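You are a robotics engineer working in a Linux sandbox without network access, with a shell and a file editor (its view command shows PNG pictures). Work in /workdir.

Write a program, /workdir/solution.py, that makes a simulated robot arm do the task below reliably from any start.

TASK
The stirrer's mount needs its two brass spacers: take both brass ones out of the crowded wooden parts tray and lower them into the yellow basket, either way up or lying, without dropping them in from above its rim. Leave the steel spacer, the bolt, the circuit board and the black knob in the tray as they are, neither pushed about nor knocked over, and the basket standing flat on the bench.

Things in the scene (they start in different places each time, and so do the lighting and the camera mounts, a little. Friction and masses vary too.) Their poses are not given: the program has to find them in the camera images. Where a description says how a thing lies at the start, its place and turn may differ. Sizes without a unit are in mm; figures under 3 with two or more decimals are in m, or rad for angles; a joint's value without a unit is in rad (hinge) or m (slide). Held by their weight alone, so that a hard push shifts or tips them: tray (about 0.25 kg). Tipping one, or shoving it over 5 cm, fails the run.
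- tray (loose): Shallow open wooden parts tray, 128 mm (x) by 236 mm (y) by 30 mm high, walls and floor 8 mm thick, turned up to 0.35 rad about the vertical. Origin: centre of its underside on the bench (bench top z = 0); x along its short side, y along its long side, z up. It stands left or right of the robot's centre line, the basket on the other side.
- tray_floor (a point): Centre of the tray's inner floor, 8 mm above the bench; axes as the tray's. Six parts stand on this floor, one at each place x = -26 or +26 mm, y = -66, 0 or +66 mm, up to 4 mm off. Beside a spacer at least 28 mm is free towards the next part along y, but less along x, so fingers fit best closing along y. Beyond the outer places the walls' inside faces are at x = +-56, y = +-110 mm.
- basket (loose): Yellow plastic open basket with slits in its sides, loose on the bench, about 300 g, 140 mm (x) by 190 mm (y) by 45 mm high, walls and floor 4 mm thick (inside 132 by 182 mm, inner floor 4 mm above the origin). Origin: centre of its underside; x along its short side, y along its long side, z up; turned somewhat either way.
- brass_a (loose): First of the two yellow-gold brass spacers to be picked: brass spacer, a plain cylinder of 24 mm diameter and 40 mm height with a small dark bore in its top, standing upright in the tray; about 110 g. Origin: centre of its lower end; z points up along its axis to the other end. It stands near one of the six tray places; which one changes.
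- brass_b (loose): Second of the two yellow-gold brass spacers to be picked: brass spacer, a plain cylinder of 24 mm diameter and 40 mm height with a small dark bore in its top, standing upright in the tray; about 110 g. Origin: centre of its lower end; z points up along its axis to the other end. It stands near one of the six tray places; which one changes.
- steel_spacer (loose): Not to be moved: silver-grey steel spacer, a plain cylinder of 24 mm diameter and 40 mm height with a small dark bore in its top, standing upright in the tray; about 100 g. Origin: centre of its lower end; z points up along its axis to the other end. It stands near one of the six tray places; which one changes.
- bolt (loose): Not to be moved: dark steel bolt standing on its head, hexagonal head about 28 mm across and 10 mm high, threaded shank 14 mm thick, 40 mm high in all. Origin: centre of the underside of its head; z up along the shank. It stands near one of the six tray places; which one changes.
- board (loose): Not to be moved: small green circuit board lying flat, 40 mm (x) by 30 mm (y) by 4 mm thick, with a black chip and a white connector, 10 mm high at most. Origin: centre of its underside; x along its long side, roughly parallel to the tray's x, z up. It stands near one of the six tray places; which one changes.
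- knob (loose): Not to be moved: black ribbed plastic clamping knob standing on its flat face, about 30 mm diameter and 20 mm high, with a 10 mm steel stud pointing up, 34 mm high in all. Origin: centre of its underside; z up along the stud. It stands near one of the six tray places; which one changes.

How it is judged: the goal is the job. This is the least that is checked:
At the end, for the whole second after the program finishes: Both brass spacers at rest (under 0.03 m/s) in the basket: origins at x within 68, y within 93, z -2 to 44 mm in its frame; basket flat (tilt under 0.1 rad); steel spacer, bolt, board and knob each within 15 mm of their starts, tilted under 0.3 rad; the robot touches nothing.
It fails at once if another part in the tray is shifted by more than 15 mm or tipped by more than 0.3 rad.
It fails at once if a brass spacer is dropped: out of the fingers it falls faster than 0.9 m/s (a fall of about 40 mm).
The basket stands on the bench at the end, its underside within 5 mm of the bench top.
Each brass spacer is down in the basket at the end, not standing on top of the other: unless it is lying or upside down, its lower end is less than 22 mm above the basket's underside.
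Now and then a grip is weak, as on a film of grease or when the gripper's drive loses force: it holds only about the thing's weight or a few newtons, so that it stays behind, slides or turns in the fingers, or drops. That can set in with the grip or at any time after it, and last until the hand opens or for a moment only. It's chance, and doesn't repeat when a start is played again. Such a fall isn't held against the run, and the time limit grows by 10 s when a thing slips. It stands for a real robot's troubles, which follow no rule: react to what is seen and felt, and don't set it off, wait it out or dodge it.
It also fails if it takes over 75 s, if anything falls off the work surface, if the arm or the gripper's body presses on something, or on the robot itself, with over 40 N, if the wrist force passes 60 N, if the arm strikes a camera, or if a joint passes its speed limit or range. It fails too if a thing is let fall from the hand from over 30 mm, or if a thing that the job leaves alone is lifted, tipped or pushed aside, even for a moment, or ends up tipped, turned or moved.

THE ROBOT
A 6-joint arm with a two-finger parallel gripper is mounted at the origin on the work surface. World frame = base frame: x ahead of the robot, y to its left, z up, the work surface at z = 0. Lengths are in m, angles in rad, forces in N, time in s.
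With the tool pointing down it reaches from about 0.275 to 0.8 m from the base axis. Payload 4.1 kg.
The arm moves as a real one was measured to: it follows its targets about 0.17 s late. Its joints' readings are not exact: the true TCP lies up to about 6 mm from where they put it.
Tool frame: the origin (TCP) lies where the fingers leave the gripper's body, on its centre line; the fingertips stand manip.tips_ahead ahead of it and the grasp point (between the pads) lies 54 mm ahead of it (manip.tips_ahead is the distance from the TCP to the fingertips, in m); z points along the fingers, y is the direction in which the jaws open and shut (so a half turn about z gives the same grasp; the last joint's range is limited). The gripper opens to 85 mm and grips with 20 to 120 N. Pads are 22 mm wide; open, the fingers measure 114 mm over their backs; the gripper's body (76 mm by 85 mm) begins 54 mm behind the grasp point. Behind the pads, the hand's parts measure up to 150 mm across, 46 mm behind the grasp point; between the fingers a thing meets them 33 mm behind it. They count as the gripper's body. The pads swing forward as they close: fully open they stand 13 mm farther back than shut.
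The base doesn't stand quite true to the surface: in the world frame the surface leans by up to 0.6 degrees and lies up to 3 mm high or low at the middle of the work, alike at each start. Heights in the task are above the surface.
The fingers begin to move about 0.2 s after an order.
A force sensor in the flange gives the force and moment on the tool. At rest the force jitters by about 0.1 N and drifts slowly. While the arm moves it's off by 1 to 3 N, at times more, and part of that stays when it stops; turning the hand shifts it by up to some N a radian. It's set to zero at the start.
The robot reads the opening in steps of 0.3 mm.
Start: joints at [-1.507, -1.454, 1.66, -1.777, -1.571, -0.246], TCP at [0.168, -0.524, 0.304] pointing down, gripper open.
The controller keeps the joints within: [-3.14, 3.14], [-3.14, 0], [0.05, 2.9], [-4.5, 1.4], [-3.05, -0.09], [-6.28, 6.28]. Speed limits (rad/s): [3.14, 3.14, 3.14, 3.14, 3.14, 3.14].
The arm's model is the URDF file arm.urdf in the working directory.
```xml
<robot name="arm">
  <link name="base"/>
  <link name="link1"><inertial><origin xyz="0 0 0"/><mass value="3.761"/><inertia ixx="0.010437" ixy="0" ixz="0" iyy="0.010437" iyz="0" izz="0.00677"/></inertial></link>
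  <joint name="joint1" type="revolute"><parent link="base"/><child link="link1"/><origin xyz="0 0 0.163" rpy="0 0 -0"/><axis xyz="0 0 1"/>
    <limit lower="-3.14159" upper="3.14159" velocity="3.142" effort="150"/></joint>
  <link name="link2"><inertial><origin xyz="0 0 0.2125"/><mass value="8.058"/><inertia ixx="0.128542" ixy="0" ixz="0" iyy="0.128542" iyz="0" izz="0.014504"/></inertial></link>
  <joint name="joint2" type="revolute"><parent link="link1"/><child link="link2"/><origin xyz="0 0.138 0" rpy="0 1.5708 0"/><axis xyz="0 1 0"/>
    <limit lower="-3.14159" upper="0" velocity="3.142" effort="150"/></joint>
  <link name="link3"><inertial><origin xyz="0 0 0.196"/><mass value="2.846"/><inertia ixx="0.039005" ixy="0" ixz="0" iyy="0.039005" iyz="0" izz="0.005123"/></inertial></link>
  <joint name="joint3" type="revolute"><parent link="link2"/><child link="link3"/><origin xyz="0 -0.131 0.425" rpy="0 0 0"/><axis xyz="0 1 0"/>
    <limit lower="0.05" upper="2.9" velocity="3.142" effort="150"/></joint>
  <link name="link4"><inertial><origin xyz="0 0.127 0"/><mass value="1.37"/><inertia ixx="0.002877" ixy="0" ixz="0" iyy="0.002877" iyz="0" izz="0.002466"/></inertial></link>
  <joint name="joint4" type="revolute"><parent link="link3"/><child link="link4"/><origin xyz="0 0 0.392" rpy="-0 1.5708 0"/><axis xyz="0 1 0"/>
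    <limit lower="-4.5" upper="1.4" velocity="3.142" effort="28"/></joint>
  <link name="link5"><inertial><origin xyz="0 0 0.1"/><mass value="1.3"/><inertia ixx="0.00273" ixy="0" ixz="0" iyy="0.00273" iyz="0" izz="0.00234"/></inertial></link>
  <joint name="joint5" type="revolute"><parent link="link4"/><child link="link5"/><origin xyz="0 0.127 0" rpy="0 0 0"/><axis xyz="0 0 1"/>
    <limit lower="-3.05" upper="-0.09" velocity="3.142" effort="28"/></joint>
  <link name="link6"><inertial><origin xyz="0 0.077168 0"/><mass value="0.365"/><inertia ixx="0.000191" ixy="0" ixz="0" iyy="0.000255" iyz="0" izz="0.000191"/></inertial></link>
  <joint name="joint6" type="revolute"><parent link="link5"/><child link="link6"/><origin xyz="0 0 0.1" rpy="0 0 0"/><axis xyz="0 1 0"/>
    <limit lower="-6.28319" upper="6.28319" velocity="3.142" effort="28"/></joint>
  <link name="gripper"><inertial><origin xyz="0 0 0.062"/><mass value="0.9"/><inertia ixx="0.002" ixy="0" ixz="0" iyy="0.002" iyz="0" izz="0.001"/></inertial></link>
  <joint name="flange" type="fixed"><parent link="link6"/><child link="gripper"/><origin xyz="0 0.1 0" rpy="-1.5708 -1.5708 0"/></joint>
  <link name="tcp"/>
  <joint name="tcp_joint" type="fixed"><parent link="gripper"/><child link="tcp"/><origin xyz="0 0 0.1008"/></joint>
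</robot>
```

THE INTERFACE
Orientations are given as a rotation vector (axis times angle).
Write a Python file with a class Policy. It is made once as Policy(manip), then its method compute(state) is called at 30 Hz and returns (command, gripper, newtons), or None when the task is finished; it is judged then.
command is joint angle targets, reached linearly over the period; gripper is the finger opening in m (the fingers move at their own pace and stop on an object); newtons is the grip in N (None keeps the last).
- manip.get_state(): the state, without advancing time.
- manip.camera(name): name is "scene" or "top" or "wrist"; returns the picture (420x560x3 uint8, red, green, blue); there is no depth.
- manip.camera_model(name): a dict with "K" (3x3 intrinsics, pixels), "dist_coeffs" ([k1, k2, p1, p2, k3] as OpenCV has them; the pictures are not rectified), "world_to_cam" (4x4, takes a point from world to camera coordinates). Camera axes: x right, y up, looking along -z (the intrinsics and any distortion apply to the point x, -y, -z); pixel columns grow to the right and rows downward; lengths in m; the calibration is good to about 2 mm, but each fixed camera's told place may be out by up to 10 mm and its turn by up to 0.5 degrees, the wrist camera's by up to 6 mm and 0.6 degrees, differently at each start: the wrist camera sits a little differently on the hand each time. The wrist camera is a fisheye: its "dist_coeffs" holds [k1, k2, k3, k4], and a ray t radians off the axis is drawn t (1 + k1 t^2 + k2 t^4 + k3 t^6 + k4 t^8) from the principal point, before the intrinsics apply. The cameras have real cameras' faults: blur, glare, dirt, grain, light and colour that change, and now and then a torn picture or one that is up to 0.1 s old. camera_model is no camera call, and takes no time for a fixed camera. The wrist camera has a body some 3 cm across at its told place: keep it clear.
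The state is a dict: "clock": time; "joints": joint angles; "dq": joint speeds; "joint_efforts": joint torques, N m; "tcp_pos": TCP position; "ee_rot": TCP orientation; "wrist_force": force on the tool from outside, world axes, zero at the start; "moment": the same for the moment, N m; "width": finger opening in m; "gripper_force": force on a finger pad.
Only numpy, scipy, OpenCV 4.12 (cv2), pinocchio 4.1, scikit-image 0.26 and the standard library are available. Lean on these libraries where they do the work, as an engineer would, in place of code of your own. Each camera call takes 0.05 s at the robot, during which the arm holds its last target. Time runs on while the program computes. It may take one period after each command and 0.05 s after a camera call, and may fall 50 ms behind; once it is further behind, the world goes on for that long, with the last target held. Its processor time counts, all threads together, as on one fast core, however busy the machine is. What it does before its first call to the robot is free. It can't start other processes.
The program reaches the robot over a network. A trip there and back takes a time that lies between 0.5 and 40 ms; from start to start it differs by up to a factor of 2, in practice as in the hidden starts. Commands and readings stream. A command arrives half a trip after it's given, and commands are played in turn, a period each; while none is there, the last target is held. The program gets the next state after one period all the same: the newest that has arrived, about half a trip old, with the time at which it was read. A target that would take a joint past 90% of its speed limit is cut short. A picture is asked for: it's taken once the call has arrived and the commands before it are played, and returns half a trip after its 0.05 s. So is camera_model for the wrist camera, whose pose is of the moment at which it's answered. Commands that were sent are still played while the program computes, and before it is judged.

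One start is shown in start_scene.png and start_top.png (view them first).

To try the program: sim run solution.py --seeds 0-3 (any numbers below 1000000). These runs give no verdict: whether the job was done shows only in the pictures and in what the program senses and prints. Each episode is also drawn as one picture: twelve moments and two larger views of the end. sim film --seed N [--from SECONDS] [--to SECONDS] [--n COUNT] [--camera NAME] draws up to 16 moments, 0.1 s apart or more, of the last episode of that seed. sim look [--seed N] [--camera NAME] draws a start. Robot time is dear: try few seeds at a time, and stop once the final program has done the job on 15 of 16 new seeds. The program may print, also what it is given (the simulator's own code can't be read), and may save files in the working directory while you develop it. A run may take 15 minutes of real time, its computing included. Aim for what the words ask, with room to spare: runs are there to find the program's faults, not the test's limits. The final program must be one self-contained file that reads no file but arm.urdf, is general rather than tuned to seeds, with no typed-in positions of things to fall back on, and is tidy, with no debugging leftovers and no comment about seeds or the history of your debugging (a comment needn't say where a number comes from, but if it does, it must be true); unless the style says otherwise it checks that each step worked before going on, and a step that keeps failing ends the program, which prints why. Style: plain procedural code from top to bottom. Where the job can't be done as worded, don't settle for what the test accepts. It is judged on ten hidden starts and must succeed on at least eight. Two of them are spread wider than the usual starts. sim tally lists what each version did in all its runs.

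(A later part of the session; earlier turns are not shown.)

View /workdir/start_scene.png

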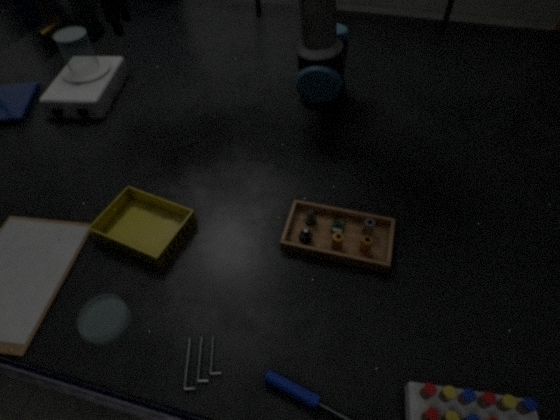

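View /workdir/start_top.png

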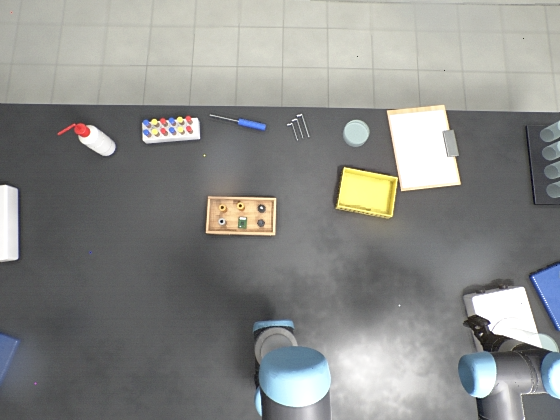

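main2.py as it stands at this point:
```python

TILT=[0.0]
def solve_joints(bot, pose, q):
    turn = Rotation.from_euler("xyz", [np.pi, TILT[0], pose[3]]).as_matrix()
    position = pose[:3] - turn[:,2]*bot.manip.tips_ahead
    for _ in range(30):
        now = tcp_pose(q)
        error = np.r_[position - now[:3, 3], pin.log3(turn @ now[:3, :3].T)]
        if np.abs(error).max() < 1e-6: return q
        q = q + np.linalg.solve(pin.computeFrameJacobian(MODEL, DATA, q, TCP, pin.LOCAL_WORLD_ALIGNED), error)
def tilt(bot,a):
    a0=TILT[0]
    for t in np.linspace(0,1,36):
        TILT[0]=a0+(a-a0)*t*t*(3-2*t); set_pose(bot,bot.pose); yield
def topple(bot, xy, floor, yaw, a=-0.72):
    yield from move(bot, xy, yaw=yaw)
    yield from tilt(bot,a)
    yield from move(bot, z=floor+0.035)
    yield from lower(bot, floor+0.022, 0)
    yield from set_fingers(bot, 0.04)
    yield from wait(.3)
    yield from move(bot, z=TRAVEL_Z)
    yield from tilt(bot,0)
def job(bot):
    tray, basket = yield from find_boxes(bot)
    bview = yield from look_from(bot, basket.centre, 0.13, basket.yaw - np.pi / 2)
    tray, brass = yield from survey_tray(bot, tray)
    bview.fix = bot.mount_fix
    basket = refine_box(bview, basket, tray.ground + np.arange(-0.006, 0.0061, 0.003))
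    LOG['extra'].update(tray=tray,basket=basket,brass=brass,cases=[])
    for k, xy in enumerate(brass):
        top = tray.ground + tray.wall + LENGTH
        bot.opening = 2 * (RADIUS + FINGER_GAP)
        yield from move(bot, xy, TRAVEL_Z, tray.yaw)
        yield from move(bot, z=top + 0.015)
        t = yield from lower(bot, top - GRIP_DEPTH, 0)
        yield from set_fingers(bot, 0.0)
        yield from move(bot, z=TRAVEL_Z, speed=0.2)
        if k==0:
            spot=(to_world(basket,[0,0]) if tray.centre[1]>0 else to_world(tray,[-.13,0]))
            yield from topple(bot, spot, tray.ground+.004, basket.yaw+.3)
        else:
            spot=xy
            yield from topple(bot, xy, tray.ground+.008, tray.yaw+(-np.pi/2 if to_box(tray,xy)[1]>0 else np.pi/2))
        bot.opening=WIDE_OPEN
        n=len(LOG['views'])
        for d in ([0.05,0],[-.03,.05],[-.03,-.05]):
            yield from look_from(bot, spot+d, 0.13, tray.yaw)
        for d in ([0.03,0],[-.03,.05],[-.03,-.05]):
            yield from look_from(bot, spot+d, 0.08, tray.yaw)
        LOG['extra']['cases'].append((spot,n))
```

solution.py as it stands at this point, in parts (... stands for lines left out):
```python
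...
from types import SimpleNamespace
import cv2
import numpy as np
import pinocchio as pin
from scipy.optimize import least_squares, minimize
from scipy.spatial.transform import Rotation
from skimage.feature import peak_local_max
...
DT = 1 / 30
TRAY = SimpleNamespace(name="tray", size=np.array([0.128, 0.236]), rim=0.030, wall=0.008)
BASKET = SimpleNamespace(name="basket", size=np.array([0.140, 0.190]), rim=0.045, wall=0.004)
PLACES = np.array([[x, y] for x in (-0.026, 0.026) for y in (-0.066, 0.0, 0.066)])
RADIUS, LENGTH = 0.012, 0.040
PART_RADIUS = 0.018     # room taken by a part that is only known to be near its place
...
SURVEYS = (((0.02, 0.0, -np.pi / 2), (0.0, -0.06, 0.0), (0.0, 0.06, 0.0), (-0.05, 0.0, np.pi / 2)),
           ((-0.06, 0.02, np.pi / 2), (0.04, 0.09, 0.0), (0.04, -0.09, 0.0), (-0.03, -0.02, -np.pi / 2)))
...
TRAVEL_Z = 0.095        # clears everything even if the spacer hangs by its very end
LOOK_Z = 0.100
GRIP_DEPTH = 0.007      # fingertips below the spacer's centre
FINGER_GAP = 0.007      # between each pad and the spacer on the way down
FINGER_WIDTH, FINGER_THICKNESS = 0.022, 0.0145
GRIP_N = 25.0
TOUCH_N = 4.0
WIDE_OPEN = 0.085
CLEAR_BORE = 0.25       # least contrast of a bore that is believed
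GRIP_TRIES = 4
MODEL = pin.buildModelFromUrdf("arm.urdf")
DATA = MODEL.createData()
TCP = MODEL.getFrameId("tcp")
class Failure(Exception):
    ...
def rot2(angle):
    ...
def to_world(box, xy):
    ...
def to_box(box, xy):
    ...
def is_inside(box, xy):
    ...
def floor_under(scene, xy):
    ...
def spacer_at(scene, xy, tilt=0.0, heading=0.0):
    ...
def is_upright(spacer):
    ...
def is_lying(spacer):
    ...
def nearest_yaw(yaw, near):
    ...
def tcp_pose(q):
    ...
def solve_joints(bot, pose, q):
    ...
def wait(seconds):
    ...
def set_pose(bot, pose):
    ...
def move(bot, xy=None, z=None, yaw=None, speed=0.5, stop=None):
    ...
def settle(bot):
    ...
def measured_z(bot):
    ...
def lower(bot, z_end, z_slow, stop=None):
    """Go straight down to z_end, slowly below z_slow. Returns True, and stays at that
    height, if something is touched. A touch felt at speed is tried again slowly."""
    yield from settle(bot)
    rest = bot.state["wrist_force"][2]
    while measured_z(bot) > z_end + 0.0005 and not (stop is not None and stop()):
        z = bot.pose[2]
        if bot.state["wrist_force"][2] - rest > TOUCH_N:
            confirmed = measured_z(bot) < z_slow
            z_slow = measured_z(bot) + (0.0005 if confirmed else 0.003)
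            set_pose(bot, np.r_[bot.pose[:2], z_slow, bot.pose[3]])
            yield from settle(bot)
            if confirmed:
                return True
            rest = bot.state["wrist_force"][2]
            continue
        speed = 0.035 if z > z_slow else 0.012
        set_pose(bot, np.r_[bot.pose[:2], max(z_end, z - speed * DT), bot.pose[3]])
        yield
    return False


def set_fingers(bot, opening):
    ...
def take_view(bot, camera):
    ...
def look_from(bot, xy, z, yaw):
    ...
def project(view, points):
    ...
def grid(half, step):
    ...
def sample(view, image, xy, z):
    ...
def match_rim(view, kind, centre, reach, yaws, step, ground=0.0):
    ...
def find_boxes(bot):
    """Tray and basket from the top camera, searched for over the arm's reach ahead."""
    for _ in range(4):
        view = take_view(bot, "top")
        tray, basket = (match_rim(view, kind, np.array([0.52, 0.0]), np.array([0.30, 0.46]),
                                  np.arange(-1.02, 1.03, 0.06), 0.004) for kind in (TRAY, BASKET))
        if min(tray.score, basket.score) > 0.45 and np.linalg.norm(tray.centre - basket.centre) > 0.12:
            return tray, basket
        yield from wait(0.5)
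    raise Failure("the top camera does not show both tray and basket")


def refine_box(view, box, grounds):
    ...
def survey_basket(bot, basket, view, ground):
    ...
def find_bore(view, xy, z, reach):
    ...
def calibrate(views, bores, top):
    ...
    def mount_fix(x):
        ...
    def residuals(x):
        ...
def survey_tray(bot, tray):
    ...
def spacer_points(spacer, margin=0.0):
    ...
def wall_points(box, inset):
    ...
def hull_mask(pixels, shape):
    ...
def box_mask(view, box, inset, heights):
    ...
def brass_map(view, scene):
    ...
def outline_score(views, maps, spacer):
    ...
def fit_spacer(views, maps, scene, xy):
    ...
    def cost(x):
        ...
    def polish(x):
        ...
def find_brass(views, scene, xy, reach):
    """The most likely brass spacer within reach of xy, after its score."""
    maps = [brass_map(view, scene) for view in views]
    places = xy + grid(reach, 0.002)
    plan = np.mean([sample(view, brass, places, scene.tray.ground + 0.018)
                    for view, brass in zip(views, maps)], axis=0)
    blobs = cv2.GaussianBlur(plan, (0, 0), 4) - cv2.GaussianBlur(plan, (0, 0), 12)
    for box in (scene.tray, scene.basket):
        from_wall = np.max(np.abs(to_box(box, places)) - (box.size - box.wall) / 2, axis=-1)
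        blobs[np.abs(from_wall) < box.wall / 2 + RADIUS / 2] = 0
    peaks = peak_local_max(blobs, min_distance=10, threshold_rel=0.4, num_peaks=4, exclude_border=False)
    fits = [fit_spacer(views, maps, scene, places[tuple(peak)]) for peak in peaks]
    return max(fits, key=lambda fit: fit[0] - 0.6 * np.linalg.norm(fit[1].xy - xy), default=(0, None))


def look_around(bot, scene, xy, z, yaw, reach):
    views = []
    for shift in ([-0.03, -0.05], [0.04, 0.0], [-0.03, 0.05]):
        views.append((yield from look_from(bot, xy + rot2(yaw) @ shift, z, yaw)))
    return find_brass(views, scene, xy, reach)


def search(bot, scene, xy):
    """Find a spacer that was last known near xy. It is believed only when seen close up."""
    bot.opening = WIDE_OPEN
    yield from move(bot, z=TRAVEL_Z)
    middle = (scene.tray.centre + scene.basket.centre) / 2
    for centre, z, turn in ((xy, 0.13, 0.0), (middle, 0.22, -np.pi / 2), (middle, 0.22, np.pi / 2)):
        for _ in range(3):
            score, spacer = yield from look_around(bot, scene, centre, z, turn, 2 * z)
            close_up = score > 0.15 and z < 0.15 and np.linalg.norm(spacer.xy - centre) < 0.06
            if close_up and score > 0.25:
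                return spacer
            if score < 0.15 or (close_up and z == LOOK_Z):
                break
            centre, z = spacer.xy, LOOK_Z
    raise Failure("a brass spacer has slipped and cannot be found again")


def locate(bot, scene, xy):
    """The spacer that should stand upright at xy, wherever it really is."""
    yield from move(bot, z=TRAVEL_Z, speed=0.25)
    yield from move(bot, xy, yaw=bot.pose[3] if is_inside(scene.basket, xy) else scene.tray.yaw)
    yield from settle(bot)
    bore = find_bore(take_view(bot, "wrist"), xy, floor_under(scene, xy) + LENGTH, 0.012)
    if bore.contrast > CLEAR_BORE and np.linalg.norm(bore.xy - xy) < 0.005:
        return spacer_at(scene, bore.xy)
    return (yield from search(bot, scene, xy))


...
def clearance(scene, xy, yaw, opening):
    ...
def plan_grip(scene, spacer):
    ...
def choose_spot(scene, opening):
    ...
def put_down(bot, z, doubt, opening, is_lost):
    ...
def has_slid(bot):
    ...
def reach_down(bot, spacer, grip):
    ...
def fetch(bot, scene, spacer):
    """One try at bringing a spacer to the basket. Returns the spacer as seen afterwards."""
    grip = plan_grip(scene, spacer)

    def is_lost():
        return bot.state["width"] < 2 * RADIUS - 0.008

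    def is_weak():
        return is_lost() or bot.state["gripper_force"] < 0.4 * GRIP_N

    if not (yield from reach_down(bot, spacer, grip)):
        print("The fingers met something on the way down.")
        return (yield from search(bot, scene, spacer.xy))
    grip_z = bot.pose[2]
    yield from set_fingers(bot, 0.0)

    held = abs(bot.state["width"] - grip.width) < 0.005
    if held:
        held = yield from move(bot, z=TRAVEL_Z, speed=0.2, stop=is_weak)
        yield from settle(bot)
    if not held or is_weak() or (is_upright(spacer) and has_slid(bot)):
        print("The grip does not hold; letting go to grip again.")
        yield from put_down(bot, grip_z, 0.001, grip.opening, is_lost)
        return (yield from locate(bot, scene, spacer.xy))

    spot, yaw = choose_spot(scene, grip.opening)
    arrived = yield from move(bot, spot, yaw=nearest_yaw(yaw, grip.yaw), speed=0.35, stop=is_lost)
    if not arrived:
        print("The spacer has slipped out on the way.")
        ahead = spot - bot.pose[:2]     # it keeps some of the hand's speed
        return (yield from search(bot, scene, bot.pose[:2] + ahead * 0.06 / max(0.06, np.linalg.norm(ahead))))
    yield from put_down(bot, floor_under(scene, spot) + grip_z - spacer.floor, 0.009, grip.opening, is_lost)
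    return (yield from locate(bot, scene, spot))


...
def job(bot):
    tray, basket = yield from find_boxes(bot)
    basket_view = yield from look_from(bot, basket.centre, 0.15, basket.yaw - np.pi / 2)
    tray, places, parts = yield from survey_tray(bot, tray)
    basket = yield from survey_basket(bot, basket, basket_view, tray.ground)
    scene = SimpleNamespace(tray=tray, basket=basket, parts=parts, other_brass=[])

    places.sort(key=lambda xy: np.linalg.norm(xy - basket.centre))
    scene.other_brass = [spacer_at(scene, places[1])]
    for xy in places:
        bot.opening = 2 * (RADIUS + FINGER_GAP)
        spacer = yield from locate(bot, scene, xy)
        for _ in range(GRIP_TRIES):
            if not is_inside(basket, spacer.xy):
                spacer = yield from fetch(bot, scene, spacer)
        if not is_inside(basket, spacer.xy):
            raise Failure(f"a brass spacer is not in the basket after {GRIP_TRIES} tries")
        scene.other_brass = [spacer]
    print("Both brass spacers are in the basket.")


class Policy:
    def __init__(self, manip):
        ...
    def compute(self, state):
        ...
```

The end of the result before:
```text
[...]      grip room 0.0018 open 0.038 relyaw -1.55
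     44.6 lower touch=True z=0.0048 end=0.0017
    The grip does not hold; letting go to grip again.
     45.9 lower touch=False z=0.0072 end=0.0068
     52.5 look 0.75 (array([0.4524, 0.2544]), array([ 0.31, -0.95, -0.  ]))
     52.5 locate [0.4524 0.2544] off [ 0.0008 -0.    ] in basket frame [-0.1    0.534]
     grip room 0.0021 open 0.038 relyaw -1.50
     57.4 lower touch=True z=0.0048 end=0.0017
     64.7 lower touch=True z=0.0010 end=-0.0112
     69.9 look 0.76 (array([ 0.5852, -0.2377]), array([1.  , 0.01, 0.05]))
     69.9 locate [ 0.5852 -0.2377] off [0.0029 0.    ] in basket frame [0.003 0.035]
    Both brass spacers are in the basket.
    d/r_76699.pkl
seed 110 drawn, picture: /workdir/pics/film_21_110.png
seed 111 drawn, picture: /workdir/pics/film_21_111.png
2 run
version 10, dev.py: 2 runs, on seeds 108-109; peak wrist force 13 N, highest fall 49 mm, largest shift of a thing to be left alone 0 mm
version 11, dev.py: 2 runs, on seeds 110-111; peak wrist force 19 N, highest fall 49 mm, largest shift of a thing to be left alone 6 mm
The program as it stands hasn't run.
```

```bash
cd /workdir; cat > t8.py <<'E'
exec(open('base.py').read())
import pickle
np.set_printoptions(precision=4,suppress=True,linewidth=150)
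R=[]
for f in ('d/r_13668.pkl','d/r_76699.pkl'):
    L=pickle.load(open(f,'rb')); t=L['extra']['scene'].tray
    V=[v for v in L['views'][3:] if np.linalg.norm(v.pose[:2]-t.centre)<.16 and (v.t<9 or v.t>25)]
    for v in V: v.fix=L['fix']
    P=[cv2.putText(sample(v,v.image,to_world(t,grid((.075,.13),.0008)),t.ground+.016)[...,::-1].copy(),'%.1f'%v.t,(3,12),0,.5,(0,0,255)) for v in V][:15]
    while len(P)%5: P.append(0*P[0])
    R+=[np.hstack(P[k:k+5]) for k in range(0,len(P),5)]
cv2.imwrite('m.png',np.vstack(R))
S=np.array(L['st']); S[:,3]-=.0726
print(S[(S[:,0]>44.6)&(S[:,0]<46.2)][::2][:,[0,3,6,7,8]])
E
python t8.py
```

View /workdir/m.png

```text
[[44.6083  0.0048  0.3175  0.0381  0.    ]
 [44.675   0.0048  0.1455  0.0381  0.    ]
 [44.7417  0.0053  0.238   0.0381  0.    ]
 [44.8083  0.0063  0.5776  0.0381  0.    ]
 [44.875   0.0071  0.57    0.0381  0.    ]
 [44.9417  0.0075  0.1094  0.0343  0.    ]
 [45.0083  0.0077  0.52    0.0247  0.239 ]
 [45.075   0.0078  0.7594  0.023  27.1827]
 [45.1417  0.0078  0.5335  0.023  27.1664]
 [45.2083  0.0079  0.5912  0.023  26.2075]
 [45.275   0.0078 -0.6241  0.0237  8.1232]
 [45.3417  0.0081 -0.2801  0.024   2.4287]
 [45.4083  0.0085  0.1545  0.024   2.2914]
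 [45.475   0.0088 -0.1575  0.024   2.1332]
 [45.5417  0.0089 -0.1265  0.024   2.119 ]
 [45.6083  0.009  -0.1517  0.024   2.1083]
 [45.675   0.009   0.0994  0.024   2.1156]
 [45.7417  0.0086 -0.035   0.024   2.0885]
 [45.8083  0.0079 -0.3262  0.024   2.1104]
 [45.875   0.0074  0.1654  0.024   2.1278]
 [45.9417  0.0071  0.2169  0.024   2.117 ]
 [46.0083  0.0069  0.0954  0.024   2.1126]
 [46.075   0.0069  0.269   0.024   2.1084]
 [46.1417  0.0068 -0.1719  0.0274  0.    ]]
```

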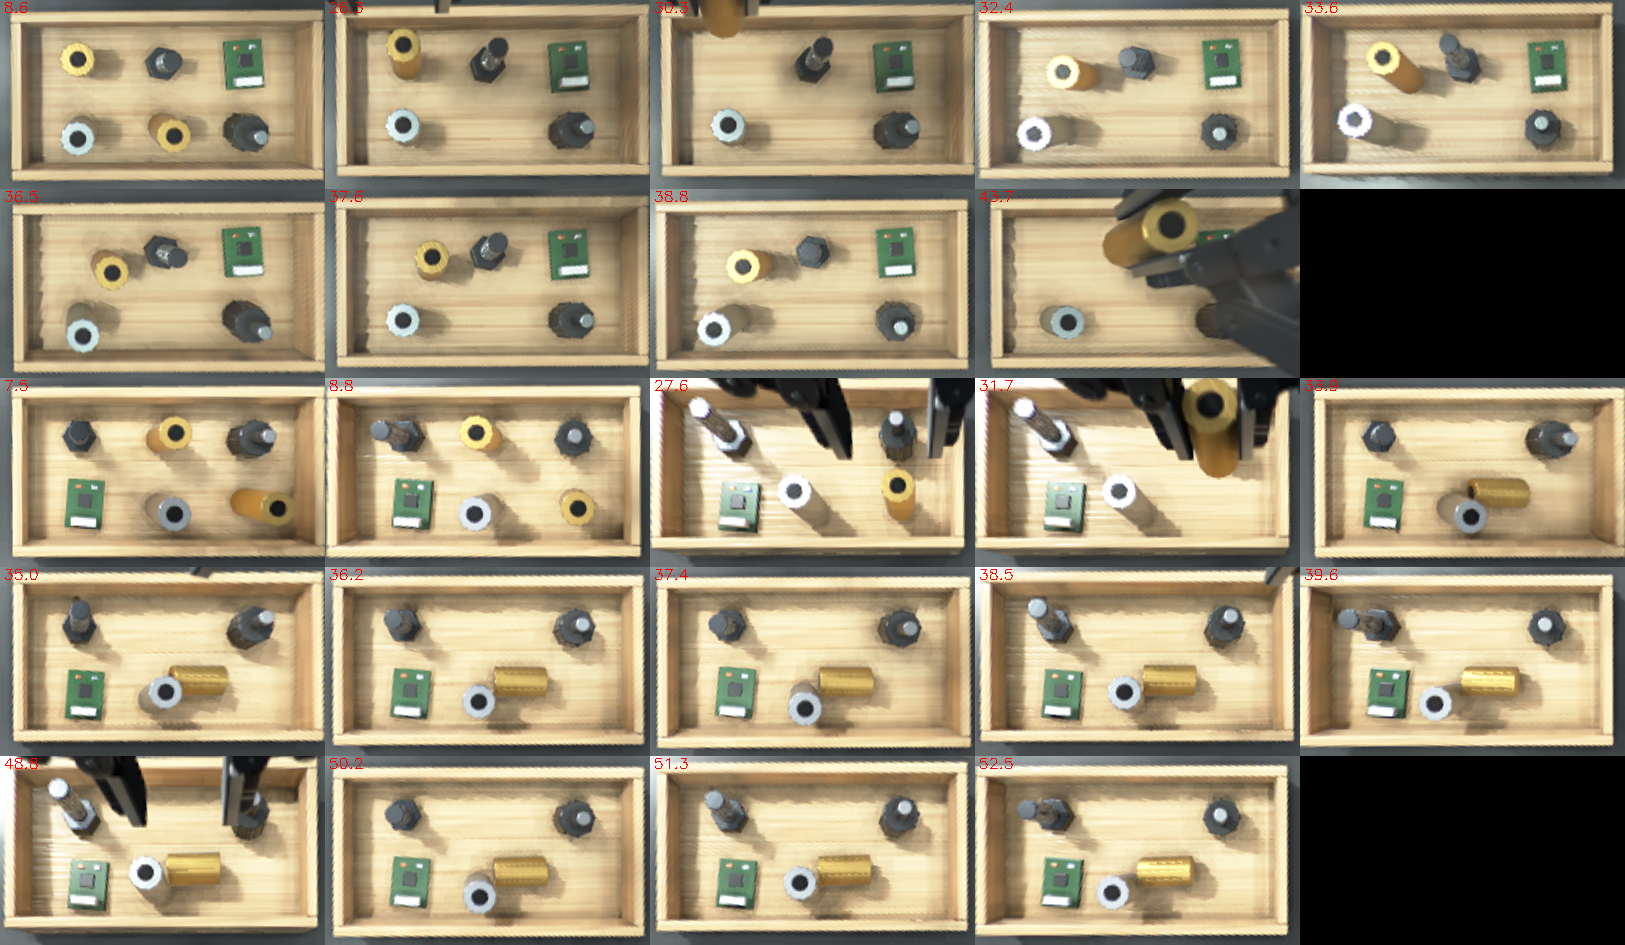

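```bash
cd /workdir; python - <<'E'
s=open('base.py').read()
def rep(a,b):
    global s
    assert s.count(a)==1,a
    s=s.replace(a,b)
rep('''    while measured_z(bot) > z_end + 0.0005 and not (stop is not None and stop()):
        z = bot.pose[2]
''','''    lag = 0.25      # how long the arm still moves once its target has reached z_end
    while lag > 0 and not (stop is not None and stop()):
        z = bot.pose[2]
        lag = lag - DT if z <= z_end else 0.25
''')
rep("((xy, 0.13, 0.0), (middle, 0.22, -np.pi / 2), (middle, 0.22, np.pi / 2)):","((xy, 0.13, bot.pose[3]), (middle, 0.22, -np.pi / 2), (middle, 0.22, np.pi / 2)):")
rep("for centre, z, turn in ((xy","for centre, z, yaw in ((xy")
rep("look_around(bot, scene, centre, z, turn,","look_around(bot, scene, centre, z, yaw,")
rep('''    yield from move(bot, xy, yaw=bot.pose[3] if is_inside(scene.basket, xy) else scene.tray.yaw)
''','''    yield from move(bot, xy, yaw=yaw)
''')
rep("def locate(bot, scene, xy):","def locate(bot, scene, xy, yaw=None):")
rep("spacer = yield from locate(bot, scene, xy)","spacer = yield from locate(bot, scene, xy, tray.yaw)")
rep("(yield from locate(bot, scene, spacer.xy))","(yield from look_for(bot, scene, spacer.xy))")
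rep("(yield from locate(bot, scene, spot))","(yield from look_for(bot, scene, spot))")
rep('''    grip = plan_grip(scene, spacer)
''','''    grip = plan_grip(scene, spacer)
    look_for = locate if is_upright(spacer) else search
''')
rep('''    bot.opening = WIDE_OPEN
    yield from move(bot, z=TRAVEL_Z)
''','''    yield from move(bot, z=TRAVEL_Z, speed=0.25)
    bot.opening = WIDE_OPEN
''')
rep("np.arange(-1.02, 1.03, 0.06)","np.arange(-1.56, 1.57, 0.06)")
rep('''"""The most likely brass spacer within reach of xy, after its score."""''','''"""The most likely brass spacer within reach of xy, as (score, spacer)."""''')
rep('''def look_around(bot, scene, xy, z, yaw, reach):
''','''def look_around(bot, scene, xy, z, yaw, reach):
    """Look for a brass spacer from three places around xy."""
''')
open('base.py','w').write(s)
E
cat base.py tail.py > solution.py; sed -n '85,185p;455,640p' solution.py; python -m pyflakes solution.py; awk 'length>120' solution.py
```

```text
                           z=floor + RADIUS * abs(np.sin(tilt)) + LENGTH / 2 * abs(np.cos(tilt)))


def is_upright(spacer):
    return abs(spacer.axis[2]) > 0.96


def is_lying(spacer):
    return abs(spacer.axis[2]) < 0.25


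def nearest_yaw(yaw, near):
    """A half turn gives the same grasp; this is the one closer to near."""
    return near + (yaw - near + np.pi / 2) % np.pi - np.pi / 2


def tcp_pose(q):
    pin.framesForwardKinematics(MODEL, DATA, q)
    return DATA.oMf[TCP].homogeneous.copy()


def solve_joints(bot, pose, q):
    """Joints near q that put the fingertips at pose = (x, y, z, yaw), pointing down."""
    position = pose[:3] + [0, 0, bot.manip.tips_ahead]
    turn = Rotation.from_euler("xz", [np.pi, pose[3]]).as_matrix()
    for _ in range(30):
        now = tcp_pose(q)
        error = np.r_[position - now[:3, 3], pin.log3(turn @ now[:3, :3].T)]
        if np.abs(error).max() < 1e-6:
            if np.all((q > MODEL.lowerPositionLimit + 0.05) & (q < MODEL.upperPositionLimit - 0.05)):
                return q
            break
        jacobian = pin.computeFrameJacobian(MODEL, DATA, q, TCP, pin.LOCAL_WORLD_ALIGNED)
        q = q + np.linalg.solve(jacobian, error)
    raise Failure(f"the hand cannot reach {pose[:3].round(3)}")


# ---------------------------------------------------------------- motion

def wait(seconds):
    for _ in range(round(seconds / DT)):
        yield


def set_pose(bot, pose):
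    bot.q = solve_joints(bot, pose, bot.q)
    bot.pose = pose


def move(bot, xy=None, z=None, yaw=None, speed=0.5, stop=None):
    """Minimum-jerk straight move. Returns False if stop() cut it short."""
    start, goal = bot.pose, bot.pose.copy()
    for part, value in ((slice(0, 2), xy), (2, z), (3, yaw)):
        if value is not None:
            goal[part] = value
    distance = np.linalg.norm((goal - start)[:3])
    path = [bot.q]
    for share in np.linspace(0, 1, 9)[1:]:
        path.append(solve_joints(bot, start + share * (goal - start), path[-1]))
    joint_travel = 8 * np.abs(np.diff(path, axis=0)).max()
    seconds = max(1.875 * distance / speed, np.sqrt(5.8 * distance / 2.0),
                  1.875 * joint_travel / 2.3, np.sqrt(5.8 * joint_travel / 8.0), DT)
    for t in np.linspace(0, 1, int(np.ceil(seconds / DT)) + 1)[1:]:
        if stop is not None and stop():
            return False
        set_pose(bot, start + t ** 3 * (10 - 15 * t + 6 * t * t) * (goal - start))
        yield
    return True


def settle(bot):
    """Wait until the arm has caught up with its target."""
    for _ in range(45):
        yield
        lag = np.abs(bot.state["joints"] - bot.q).max()
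        if lag < 3e-4 and np.abs(bot.state["dq"]).max() < 0.01:
            return


def measured_z(bot):
    return bot.state["tcp_pos"][2] - bot.manip.tips_ahead


def lower(bot, z_end, z_slow, stop=None):
    """Go straight down to z_end, slowly below z_slow. Returns True, and stays at that
    height, if something is touched. A touch felt at speed is tried again slowly."""
    yield from settle(bot)
    rest = bot.state["wrist_force"][2]
    lag = 0.25      # how long the arm still moves once its target has reached z_end
    while lag > 0 and not (stop is not None and stop()):
        z = bot.pose[2]
        lag = lag - DT if z <= z_end else 0.25
        if bot.state["wrist_force"][2] - rest > TOUCH_N:
            confirmed = measured_z(bot) < z_slow
            z_slow = measured_z(bot) + (0.0005 if confirmed else 0.003)
            set_pose(bot, np.r_[bot.pose[:2], z_slow, bot.pose[3]])
            yield from settle(bot)
            if confirmed:
                return True
            rest = bot.state["wrist_force"][2]
            continue

def find_brass(views, scene, xy, reach):
    """The most likely brass spacer within reach of xy, as (score, spacer)."""
    maps = [brass_map(view, scene) for view in views]
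    places = xy + grid(reach, 0.002)
    plan = np.mean([sample(view, brass, places, scene.tray.ground + 0.018)
                    for view, brass in zip(views, maps)], axis=0)
    blobs = cv2.GaussianBlur(plan, (0, 0), 4) - cv2.GaussianBlur(plan, (0, 0), 12)
    for box in (scene.tray, scene.basket):
        from_wall = np.max(np.abs(to_box(box, places)) - (box.size - box.wall) / 2, axis=-1)
        blobs[np.abs(from_wall) < box.wall / 2 + RADIUS / 2] = 0
    peaks = peak_local_max(blobs, min_distance=10, threshold_rel=0.4, num_peaks=4, exclude_border=False)
    fits = [fit_spacer(views, maps, scene, places[tuple(peak)]) for peak in peaks]
    return max(fits, key=lambda fit: fit[0] - 0.6 * np.linalg.norm(fit[1].xy - xy), default=(0, None))


def look_around(bot, scene, xy, z, yaw, reach):
    """Look for a brass spacer from three places around xy."""
    views = []
    for shift in ([-0.03, -0.05], [0.04, 0.0], [-0.03, 0.05]):
        views.append((yield from look_from(bot, xy + rot2(yaw) @ shift, z, yaw)))
    return find_brass(views, scene, xy, reach)


def search(bot, scene, xy):
    """Find a spacer that was last known near xy. It is believed only when seen close up."""
    yield from move(bot, z=TRAVEL_Z, speed=0.25)
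    bot.opening = WIDE_OPEN
    middle = (scene.tray.centre + scene.basket.centre) / 2
    for centre, z, yaw in ((xy, 0.13, bot.pose[3]), (middle, 0.22, -np.pi / 2), (middle, 0.22, np.pi / 2)):
        for _ in range(3):
            score, spacer = yield from look_around(bot, scene, centre, z, yaw, 2 * z)
            close_up = score > 0.15 and z < 0.15 and np.linalg.norm(spacer.xy - centre) < 0.06
            if close_up and score > 0.25:
                return spacer
            if score < 0.15 or (close_up and z == LOOK_Z):
                break
            centre, z = spacer.xy, LOOK_Z
    raise Failure("a brass spacer has slipped and cannot be found again")


def locate(bot, scene, xy, yaw=None):
    """The spacer that should stand upright at xy, wherever it really is."""
    yield from move(bot, z=TRAVEL_Z, speed=0.25)
    yield from move(bot, xy, yaw=yaw)
    yield from settle(bot)
    bore = find_bore(take_view(bot, "wrist"), xy, floor_under(scene, xy) + LENGTH, 0.012)
    if bore.contrast > CLEAR_BORE and np.linalg.norm(bore.xy - xy) < 0.005:
        return spacer_at(scene, bore.xy)
    return (yield from search(bot, scene, xy))


# ---------------------------------------------------------------- gripping and placing

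def clearance(scene, xy, yaw, opening):
    """The least room between the open fingers, with all between them, and anything else."""
    walls = np.vstack([wall_points(box, inset) for box in (scene.tray, scene.basket) for inset in (0, box.wall)])
    brass = [other.xy + end * other.axis[:2] for other in scene.other_brass for end in (-0.012, 0.012)]
    points = np.vstack([walls, *scene.parts, *brass])
    radii = np.r_[np.zeros(len(walls)), [PART_RADIUS] * len(scene.parts), [RADIUS] * len(brass)]
    beyond = np.abs((points - xy) @ rot2(yaw)) - [FINGER_WIDTH / 2, opening / 2 + FINGER_THICKNESS]
    distance = np.linalg.norm(np.maximum(beyond, 0), axis=1) + np.minimum(beyond.max(1), 0)
    return np.min(distance - radii)


def plan_grip(scene, spacer):
    """The grip with the most room: across the spacer or, if it lies flat, over its ends."""
    heading = np.arctan2(spacer.axis[1], spacer.axis[0])
    if is_upright(spacer):
        ways = [(scene.tray.yaw + turn, 2 * RADIUS, 0.0) for turn in np.arange(12) * np.pi / 12]
    else:
        ways = [(heading, 2 * RADIUS, shift) for shift in (0.0, -0.004, 0.004, -0.008, 0.008)]
    if is_lying(spacer):
        ways += [(heading + np.pi / 2, LENGTH, shift) for shift in (0.0, -0.005, 0.005)]
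    grips = []
    for yaw, width, shift in ways:
        for gap in (FINGER_GAP, 0.005, 0.003):
            xy = spacer.xy + shift * rot2(yaw)[:, 0]
            room = clearance(scene, xy, yaw, width + 2 * gap)
            grips.append(SimpleNamespace(xy=xy, yaw=nearest_yaw(yaw, scene.tray.yaw), width=width,
                                         opening=width + 2 * gap, room=room,
                                         merit=min(room, 0.002) + 0.5 * gap - 0.1 * abs(shift)))
    best = max(grips, key=lambda grip: grip.merit)
    if best.room < -0.006:
        raise Failure("a brass spacer lies where the fingers have no room to grip it")
    return best


def choose_spot(scene, opening):
    """Where in the basket, and with which turn of the hand, to put a spacer down."""
    basket = scene.basket
    spots = [(to_world(basket, [x, y]), basket.yaw + turn)
             for turn in (0.0, -np.pi / 2) for x in (0.0, -0.025, 0.025) for y in (-0.035, 0.035, -0.06, 0.06)]
    return max(spots, key=lambda spot: min(clearance(scene, *spot, opening), 0.012))


def put_down(bot, z, doubt, opening, is_lost):
    """Lower the spacer until it touches, expected within doubt of hand height z, and let go."""
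    if bot.pose[2] > z + 0.035:
        yield from move(bot, z=z + 0.035, speed=0.25, stop=is_lost)
    yield from lower(bot, z - doubt, z + doubt, stop=is_lost)
    yield from set_fingers(bot, opening)


def has_slid(bot):
    """Whether the wrist camera shows the bore of an upright spacer away from where it was gripped."""
    top = bot.pose[2] + GRIP_DEPTH + LENGTH / 2
    bore = find_bore(take_view(bot, "wrist"), bot.pose[:2], top, 0.016)
    return bore.contrast > CLEAR_BORE and np.linalg.norm(bore.xy - bot.pose[:2]) > 0.006


def reach_down(bot, spacer, grip):
    """Bring the open fingers around a spacer; False if something is in their way. For a
    lying one they feel for the floor, so as to get well below its middle."""
    bot.opening = grip.opening
    yield from move(bot, grip.xy, TRAVEL_Z, grip.yaw)
    yield from move(bot, z=spacer.floor + LENGTH + 0.012, speed=0.25)
    z = spacer.z - GRIP_DEPTH
    touched = yield from lower(bot, spacer.floor - 0.005 if is_lying(spacer) else z, spacer.floor + 0.010)
    if measured_z(bot) > z + 0.007:
        return False
    if touched:
        yield from move(bot, z=bot.pose[2] + 0.003)
    return True


def fetch(bot, scene, spacer):
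    """One try at bringing a spacer to the basket. Returns the spacer as seen afterwards."""
    grip = plan_grip(scene, spacer)
    look_for = locate if is_upright(spacer) else search

    def is_lost():
        return bot.state["width"] < 2 * RADIUS - 0.008

    def is_weak():
        return is_lost() or bot.state["gripper_force"] < 0.4 * GRIP_N

    if not (yield from reach_down(bot, spacer, grip)):
        print("The fingers met something on the way down.")
        return (yield from search(bot, scene, spacer.xy))
    grip_z = bot.pose[2]
    yield from set_fingers(bot, 0.0)

    held = abs(bot.state["width"] - grip.width) < 0.005
    if held:
        held = yield from move(bot, z=TRAVEL_Z, speed=0.2, stop=is_weak)
        yield from settle(bot)
    if not held or is_weak() or (is_upright(spacer) and has_slid(bot)):
        print("The grip does not hold; letting go to grip again.")
        yield from put_down(bot, grip_z, 0.001, grip.opening, is_lost)
        return (yield from look_for(bot, scene, spacer.xy))

    spot, yaw = choose_spot(scene, grip.opening)
    arrived = yield from move(bot, spot, yaw=nearest_yaw(yaw, grip.yaw), speed=0.35, stop=is_lost)
    if not arrived:
        print("The spacer has slipped out on the way.")
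        ahead = spot - bot.pose[:2]     # it keeps some of the hand's speed
        return (yield from search(bot, scene, bot.pose[:2] + ahead * 0.06 / max(0.06, np.linalg.norm(ahead))))
    yield from put_down(bot, floor_under(scene, spot) + grip_z - spacer.floor, 0.009, grip.opening, is_lost)
    return (yield from look_for(bot, scene, spot))


# ---------------------------------------------------------------- the job

def job(bot):
    tray, basket = yield from find_boxes(bot)
    basket_view = yield from look_from(bot, basket.centre, 0.15, basket.yaw - np.pi / 2)
    tray, places, parts = yield from survey_tray(bot, tray)
    basket = yield from survey_basket(bot, basket, basket_view, tray.ground)
    scene = SimpleNamespace(tray=tray, basket=basket, parts=parts, other_brass=[])

    places.sort(key=lambda xy: np.linalg.norm(xy - basket.centre))
    scene.other_brass = [spacer_at(scene, places[1])]
    for xy in places:
        bot.opening = 2 * (RADIUS + FINGER_GAP)
        spacer = yield from locate(bot, scene, xy, tray.yaw)
        for _ in range(GRIP_TRIES):
            if not is_inside(basket, spacer.xy):
                spacer = yield from fetch(bot, scene, spacer)
        if not is_inside(basket, spacer.xy):
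            raise Failure(f"a brass spacer is not in the basket after {GRIP_TRIES} tries")
        scene.other_brass = [spacer]
    print("Both brass spacers are in the basket.")


class Policy:
```

```bash
cd /workdir; sim run solution.py --seeds 200-203; sim run solution.py --seeds 204-207; sim tally | tail -2
```

```text
seed 200: ran (41.79 s, 0.48 s of it while the program computed)
  peaks (forces smoothed over 0.04 s; joint_speed as a share of its limit): {'wrist_N': 11.36, 'joint_speed': 0.7}
  printed:
    The grip does not hold; letting go to grip again.
    Both brass spacers are in the basket.
seed 201: ran (43.32 s, 0.61 s of it while the program computed)
  peaks (forces smoothed over 0.04 s; joint_speed as a share of its limit): {'wrist_N': 10.53, 'joint_speed': 0.68}
  printed:
    The grip does not hold; letting go to grip again.
    Both brass spacers are in the basket.
seed 202: ran (36.58 s, 0.51 s of it while the program computed)
  peaks (forces smoothed over 0.04 s; joint_speed as a share of its limit): {'wrist_N': 11.92, 'joint_speed': 0.69}
  printed:
    Both brass spacers are in the basket.
seed 203: ran (37.13 s, 0.47 s of it while the program computed)
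  peaks (forces smoothed over 0.04 s; joint_speed as a share of its limit): {'wrist_N': 15.36, 'joint_speed': 0.7}
  printed:
    Both brass spacers are in the basket.
seed 200 drawn, picture: /workdir/pics/film_25_200.png
seed 201 drawn, picture: /workdir/pics/film_25_201.png
seed 202 drawn, picture: /workdir/pics/film_25_202.png
seed 203 drawn, picture: /workdir/pics/film_25_203.png
4 run
seed 204: ran (38.14 s, 0.5 s of it while the program computed)
  peaks (forces smoothed over 0.04 s; joint_speed as a share of its limit): {'wrist_N': 13.75, 'joint_speed': 0.7}
  printed:
    Both brass spacers are in the basket.
seed 205: ran (38.24 s, 0.43 s of it while the program computed)
  peaks (forces smoothed over 0.04 s; joint_speed as a share of its limit): {'wrist_N': 20.72, 'joint_speed': 0.7}
  printed:
    Both brass spacers are in the basket.
seed 206: ran (38.32 s, 0.49 s of it while the program computed)
  peaks (forces smoothed over 0.04 s; joint_speed as a share of its limit): {'wrist_N': 15.49, 'joint_speed': 0.69}
  printed:
    Both brass spacers are in the basket.
seed 207: ran (37.93 s, 0.53 s of it while the program computed)
  peaks (forces smoothed over 0.04 s; joint_speed as a share of its limit): {'wrist_N': 12.6, 'joint_speed': 0.69}
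  printed:
    Both brass spacers are in the basket.
seed 204 drawn, picture: /workdir/pics/film_29_204.png
seed 205 drawn, picture: /workdir/pics/film_29_205.png
seed 206 drawn, picture: /workdir/pics/film_29_206.png
seed 207 drawn, picture: /workdir/pics/film_29_207.png
4 run
version 11, dev.py: 2 runs, on seeds 110-111; peak wrist force 19 N, highest fall 49 mm, largest shift of a thing to be left alone 6 mm
version 12, solution.py as it stands: 8 runs, on seeds 200-207; peak wrist force 21 N, highest fall 0 mm, largest shift of a thing to be left alone 0 mm
```

```bash
cd /workdir; sim run solution.py --seeds 208-211; sim run solution.py --seeds 212-215; sim tally | tail -1
python -c "
import cv2,glob,numpy as np
I=[cv2.putText(cv2.resize(cv2.imread(glob.glob(f'pics/film_*_{s}.png')[0])[675:1015,:600],(480,272)),str(s),(5,40),0,.7,(0,0,255),2) for s in range(200,216)]
cv2.imwrite('m.png',np.vstack([np.hstack(I[k:k+4]) for k in range(0,16,4)]))"
```

View /workdir/m.png

```text
seed 208: ran (43.17 s, 0.53 s of it while the program computed)
  peaks (forces smoothed over 0.04 s; joint_speed as a share of its limit): {'wrist_N': 15.33, 'joint_speed': 0.69}
  printed:
    The grip does not hold; letting go to grip again.
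    Both brass spacers are in the basket.
seed 209: ran (38.26 s, 0.54 s of it while the program computed)
  peaks (forces smoothed over 0.04 s; joint_speed as a share of its limit): {'wrist_N': 11.61, 'joint_speed': 0.69}
  printed:
    Both brass spacers are in the basket.
seed 210: ran (40.41 s, 0.49 s of it while the program computed)
  peaks (forces smoothed over 0.04 s; joint_speed as a share of its limit): {'wrist_N': 10.09, 'joint_speed': 0.7}
  printed:
    Both brass spacers are in the basket.
seed 211: ran (43.28 s, 0.47 s of it while the program computed)
  peaks (forces smoothed over 0.04 s; joint_speed as a share of its limit): {'wrist_N': 11.48, 'joint_speed': 0.68}
  printed:
    The grip does not hold; letting go to grip again.
    Both brass spacers are in the basket.
seed 208 drawn, picture: /workdir/pics/film_33_208.png
seed 209 drawn, picture: /workdir/pics/film_33_209.png
seed 210 drawn, picture: /workdir/pics/film_33_210.png
seed 211 drawn, picture: /workdir/pics/film_33_211.png
4 run
seed 212: ran (41.65 s, 0.68 s of it while the program computed)
  peaks (forces smoothed over 0.04 s; joint_speed as a share of its limit): {'wrist_N': 12.18, 'joint_speed': 0.69}
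  printed:
    Both brass spacers are in the basket.
seed 213: ran (36.33 s, 0.51 s of it while the program computed)
  peaks (forces smoothed over 0.04 s; joint_speed as a share of its limit): {'wrist_N': 16.51, 'joint_speed': 0.69}
  printed:
    Both brass spacers are in the basket.
seed 214: ran (37.42 s, 0.85 s of it while the program computed)
  peaks (forces smoothed over 0.04 s; joint_speed as a share of its limit): {'wrist_N': 12.1, 'joint_speed': 0.69}
  printed:
    Both brass spacers are in the basket.
seed 215: ran (39.15 s, 0.56 s of it while the program computed)
  peaks (forces smoothed over 0.04 s; joint_speed as a share of its limit): {'wrist_N': 8.85, 'joint_speed': 0.69}
  printed:
    Both brass spacers are in the basket.
seed 212 drawn, picture: /workdir/pics/film_37_212.png
seed 213 drawn, picture: /workdir/pics/film_37_213.png
seed 214 drawn, picture: /workdir/pics/film_37_214.png
seed 215 drawn, picture: /workdir/pics/film_37_215.png
4 run
version 12, solution.py as it stands: 16 runs, on seeds 200-215; peak wrist force 21 N, highest fall 0 mm, largest shift of a thing to be left alone 0 mm
```

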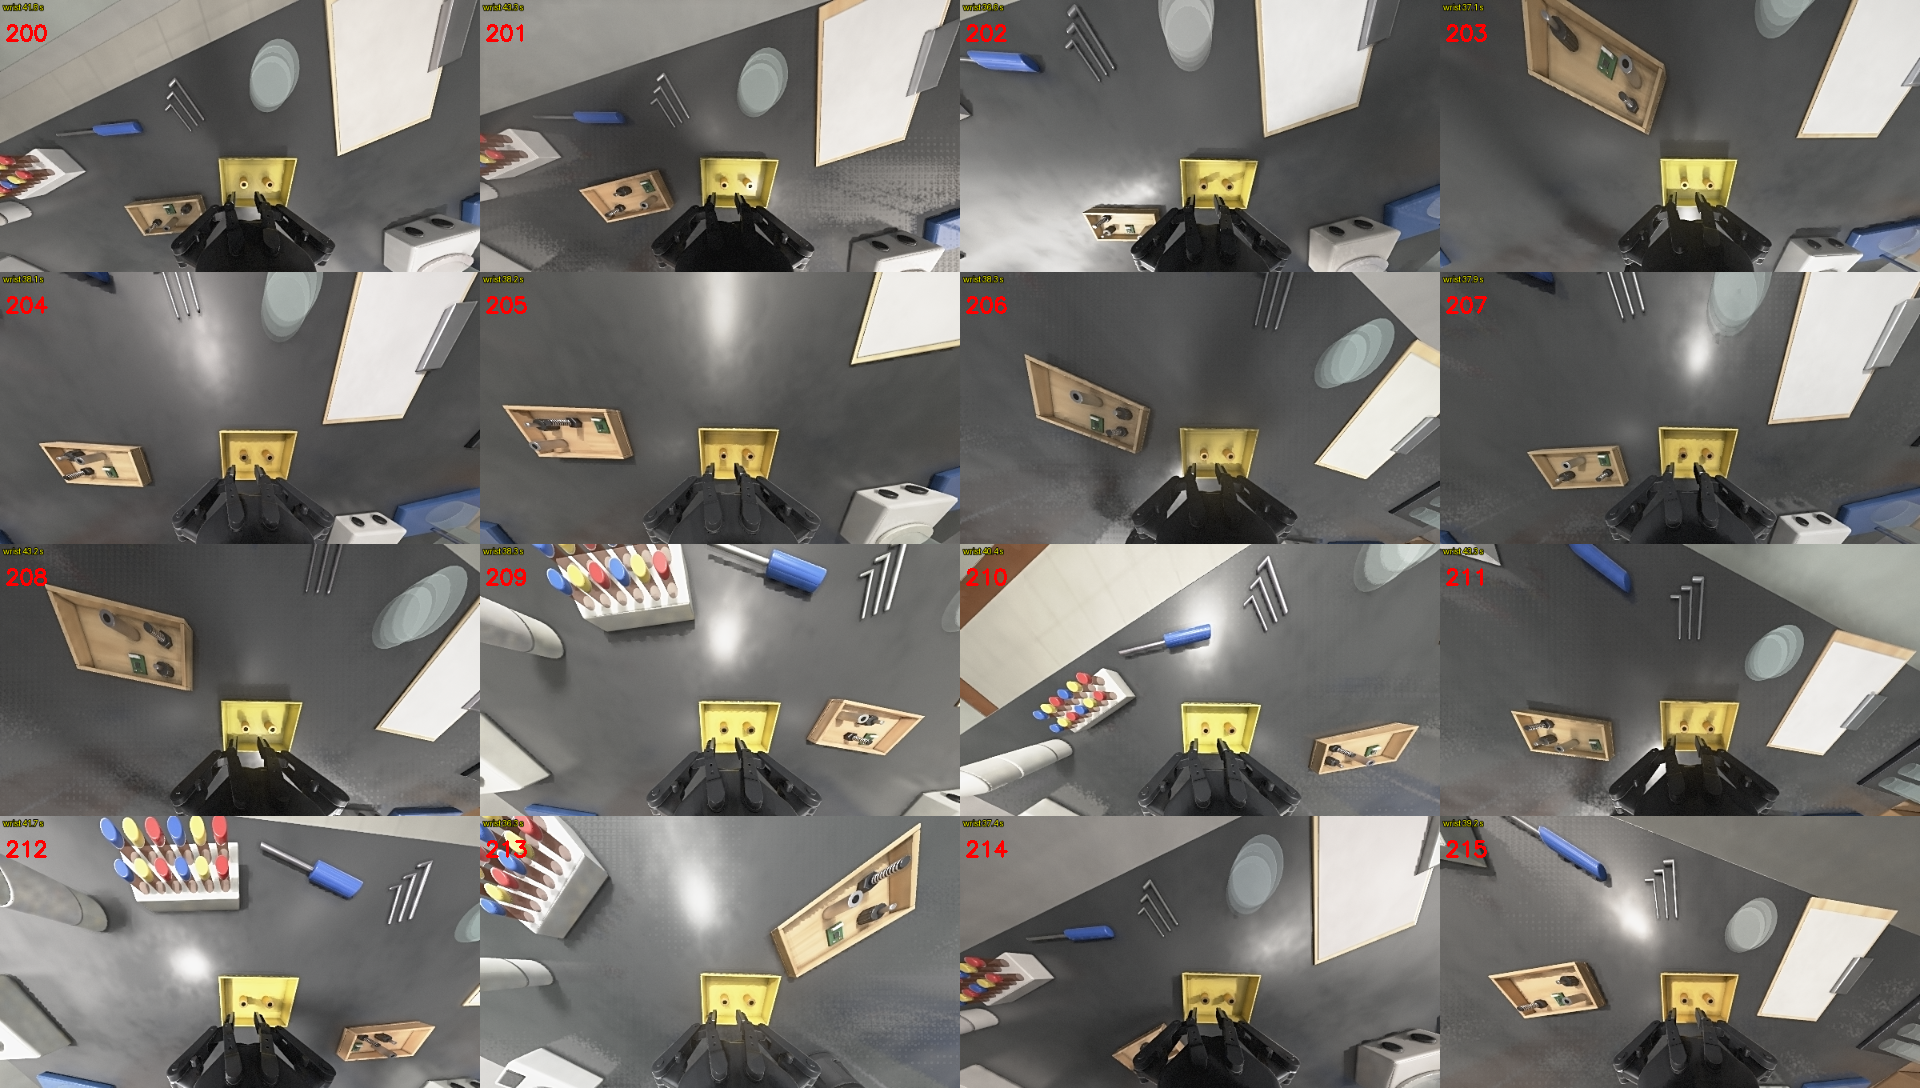

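```bash
cd /workdir; cat > t9.py <<'E'
exec(open('solution.py').read())
import pickle
L=pickle.load(open('d/r_76699.pkl','rb')); sc=L['extra']['scene']; sc.other_brass=[spacer_at(sc,[.5855,-.3082])]
V=[v for v in L['views'] if 37<v.t<40]+[v for v in L['views'] if v.t>66]
def take_view(bot,c):
    v=V.pop(0); v.image=v.image.astype(np.float32); return v
bot=SimpleNamespace(manip=SimpleNamespace(tips_ahead=.0726),q=np.array([.3,-1.45,1.66,-1.78,-1.57,0]),opening=.038,camera_offset=np.array([.0835,.0112]))
set_pose(bot,np.array([.45,.28,.095,.25]))
def run(g):
    n=0
    while True:
        z=bot.pose[2]; held=bot.opening==0
        bot.state=dict(joints=bot.q,dq=np.zeros(6),tcp_pos=bot.pose[:3]+[0,0,.0726],wrist_force=np.zeros(3),width=.023 if held else bot.opening,gripper_force=27*held)
        try: next(g); n+=1
        except StopIteration as e: print(round(n/30,1),'s',e.value); return e.value
s=run(search(bot,sc,np.array([.45,.26]))); s=run(fetch(bot,sc,s)); print(is_inside(sc.basket,s.xy))
E
python t9.py; mkdir -p dev; mv t?.py lib.py mot.py base.py main?.py tail.py log.py inj.py dev.py show.py probe.py collect.py m.png m2.png top d dev/; ls; sim tally | tail -1
```

```text
1.8 s namespace(xy=array([0.45175398, 0.25412158]), axis=array([-0.25158137,  0.9678345 ,  0.00178953]), floor=np.float64(0.006659939772838866), z=np.float64(0.01869571125099086))
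14.6 s namespace(xy=array([ 0.58527402, -0.23765857]), axis=array([-0.9991563 , -0.00786765, -0.04030861]), floor=np.float64(-0.0033400602271611343), z=np.float64(0.009456359359906297))
True
arm.urdf
dev
pics
solution.py
start_scene.png
start_top.png
version 12, solution.py as it stands: 16 runs, on seeds 200-215; peak wrist force 21 N, highest fall 0 mm, largest shift of a thing to be left alone 0 mm
```

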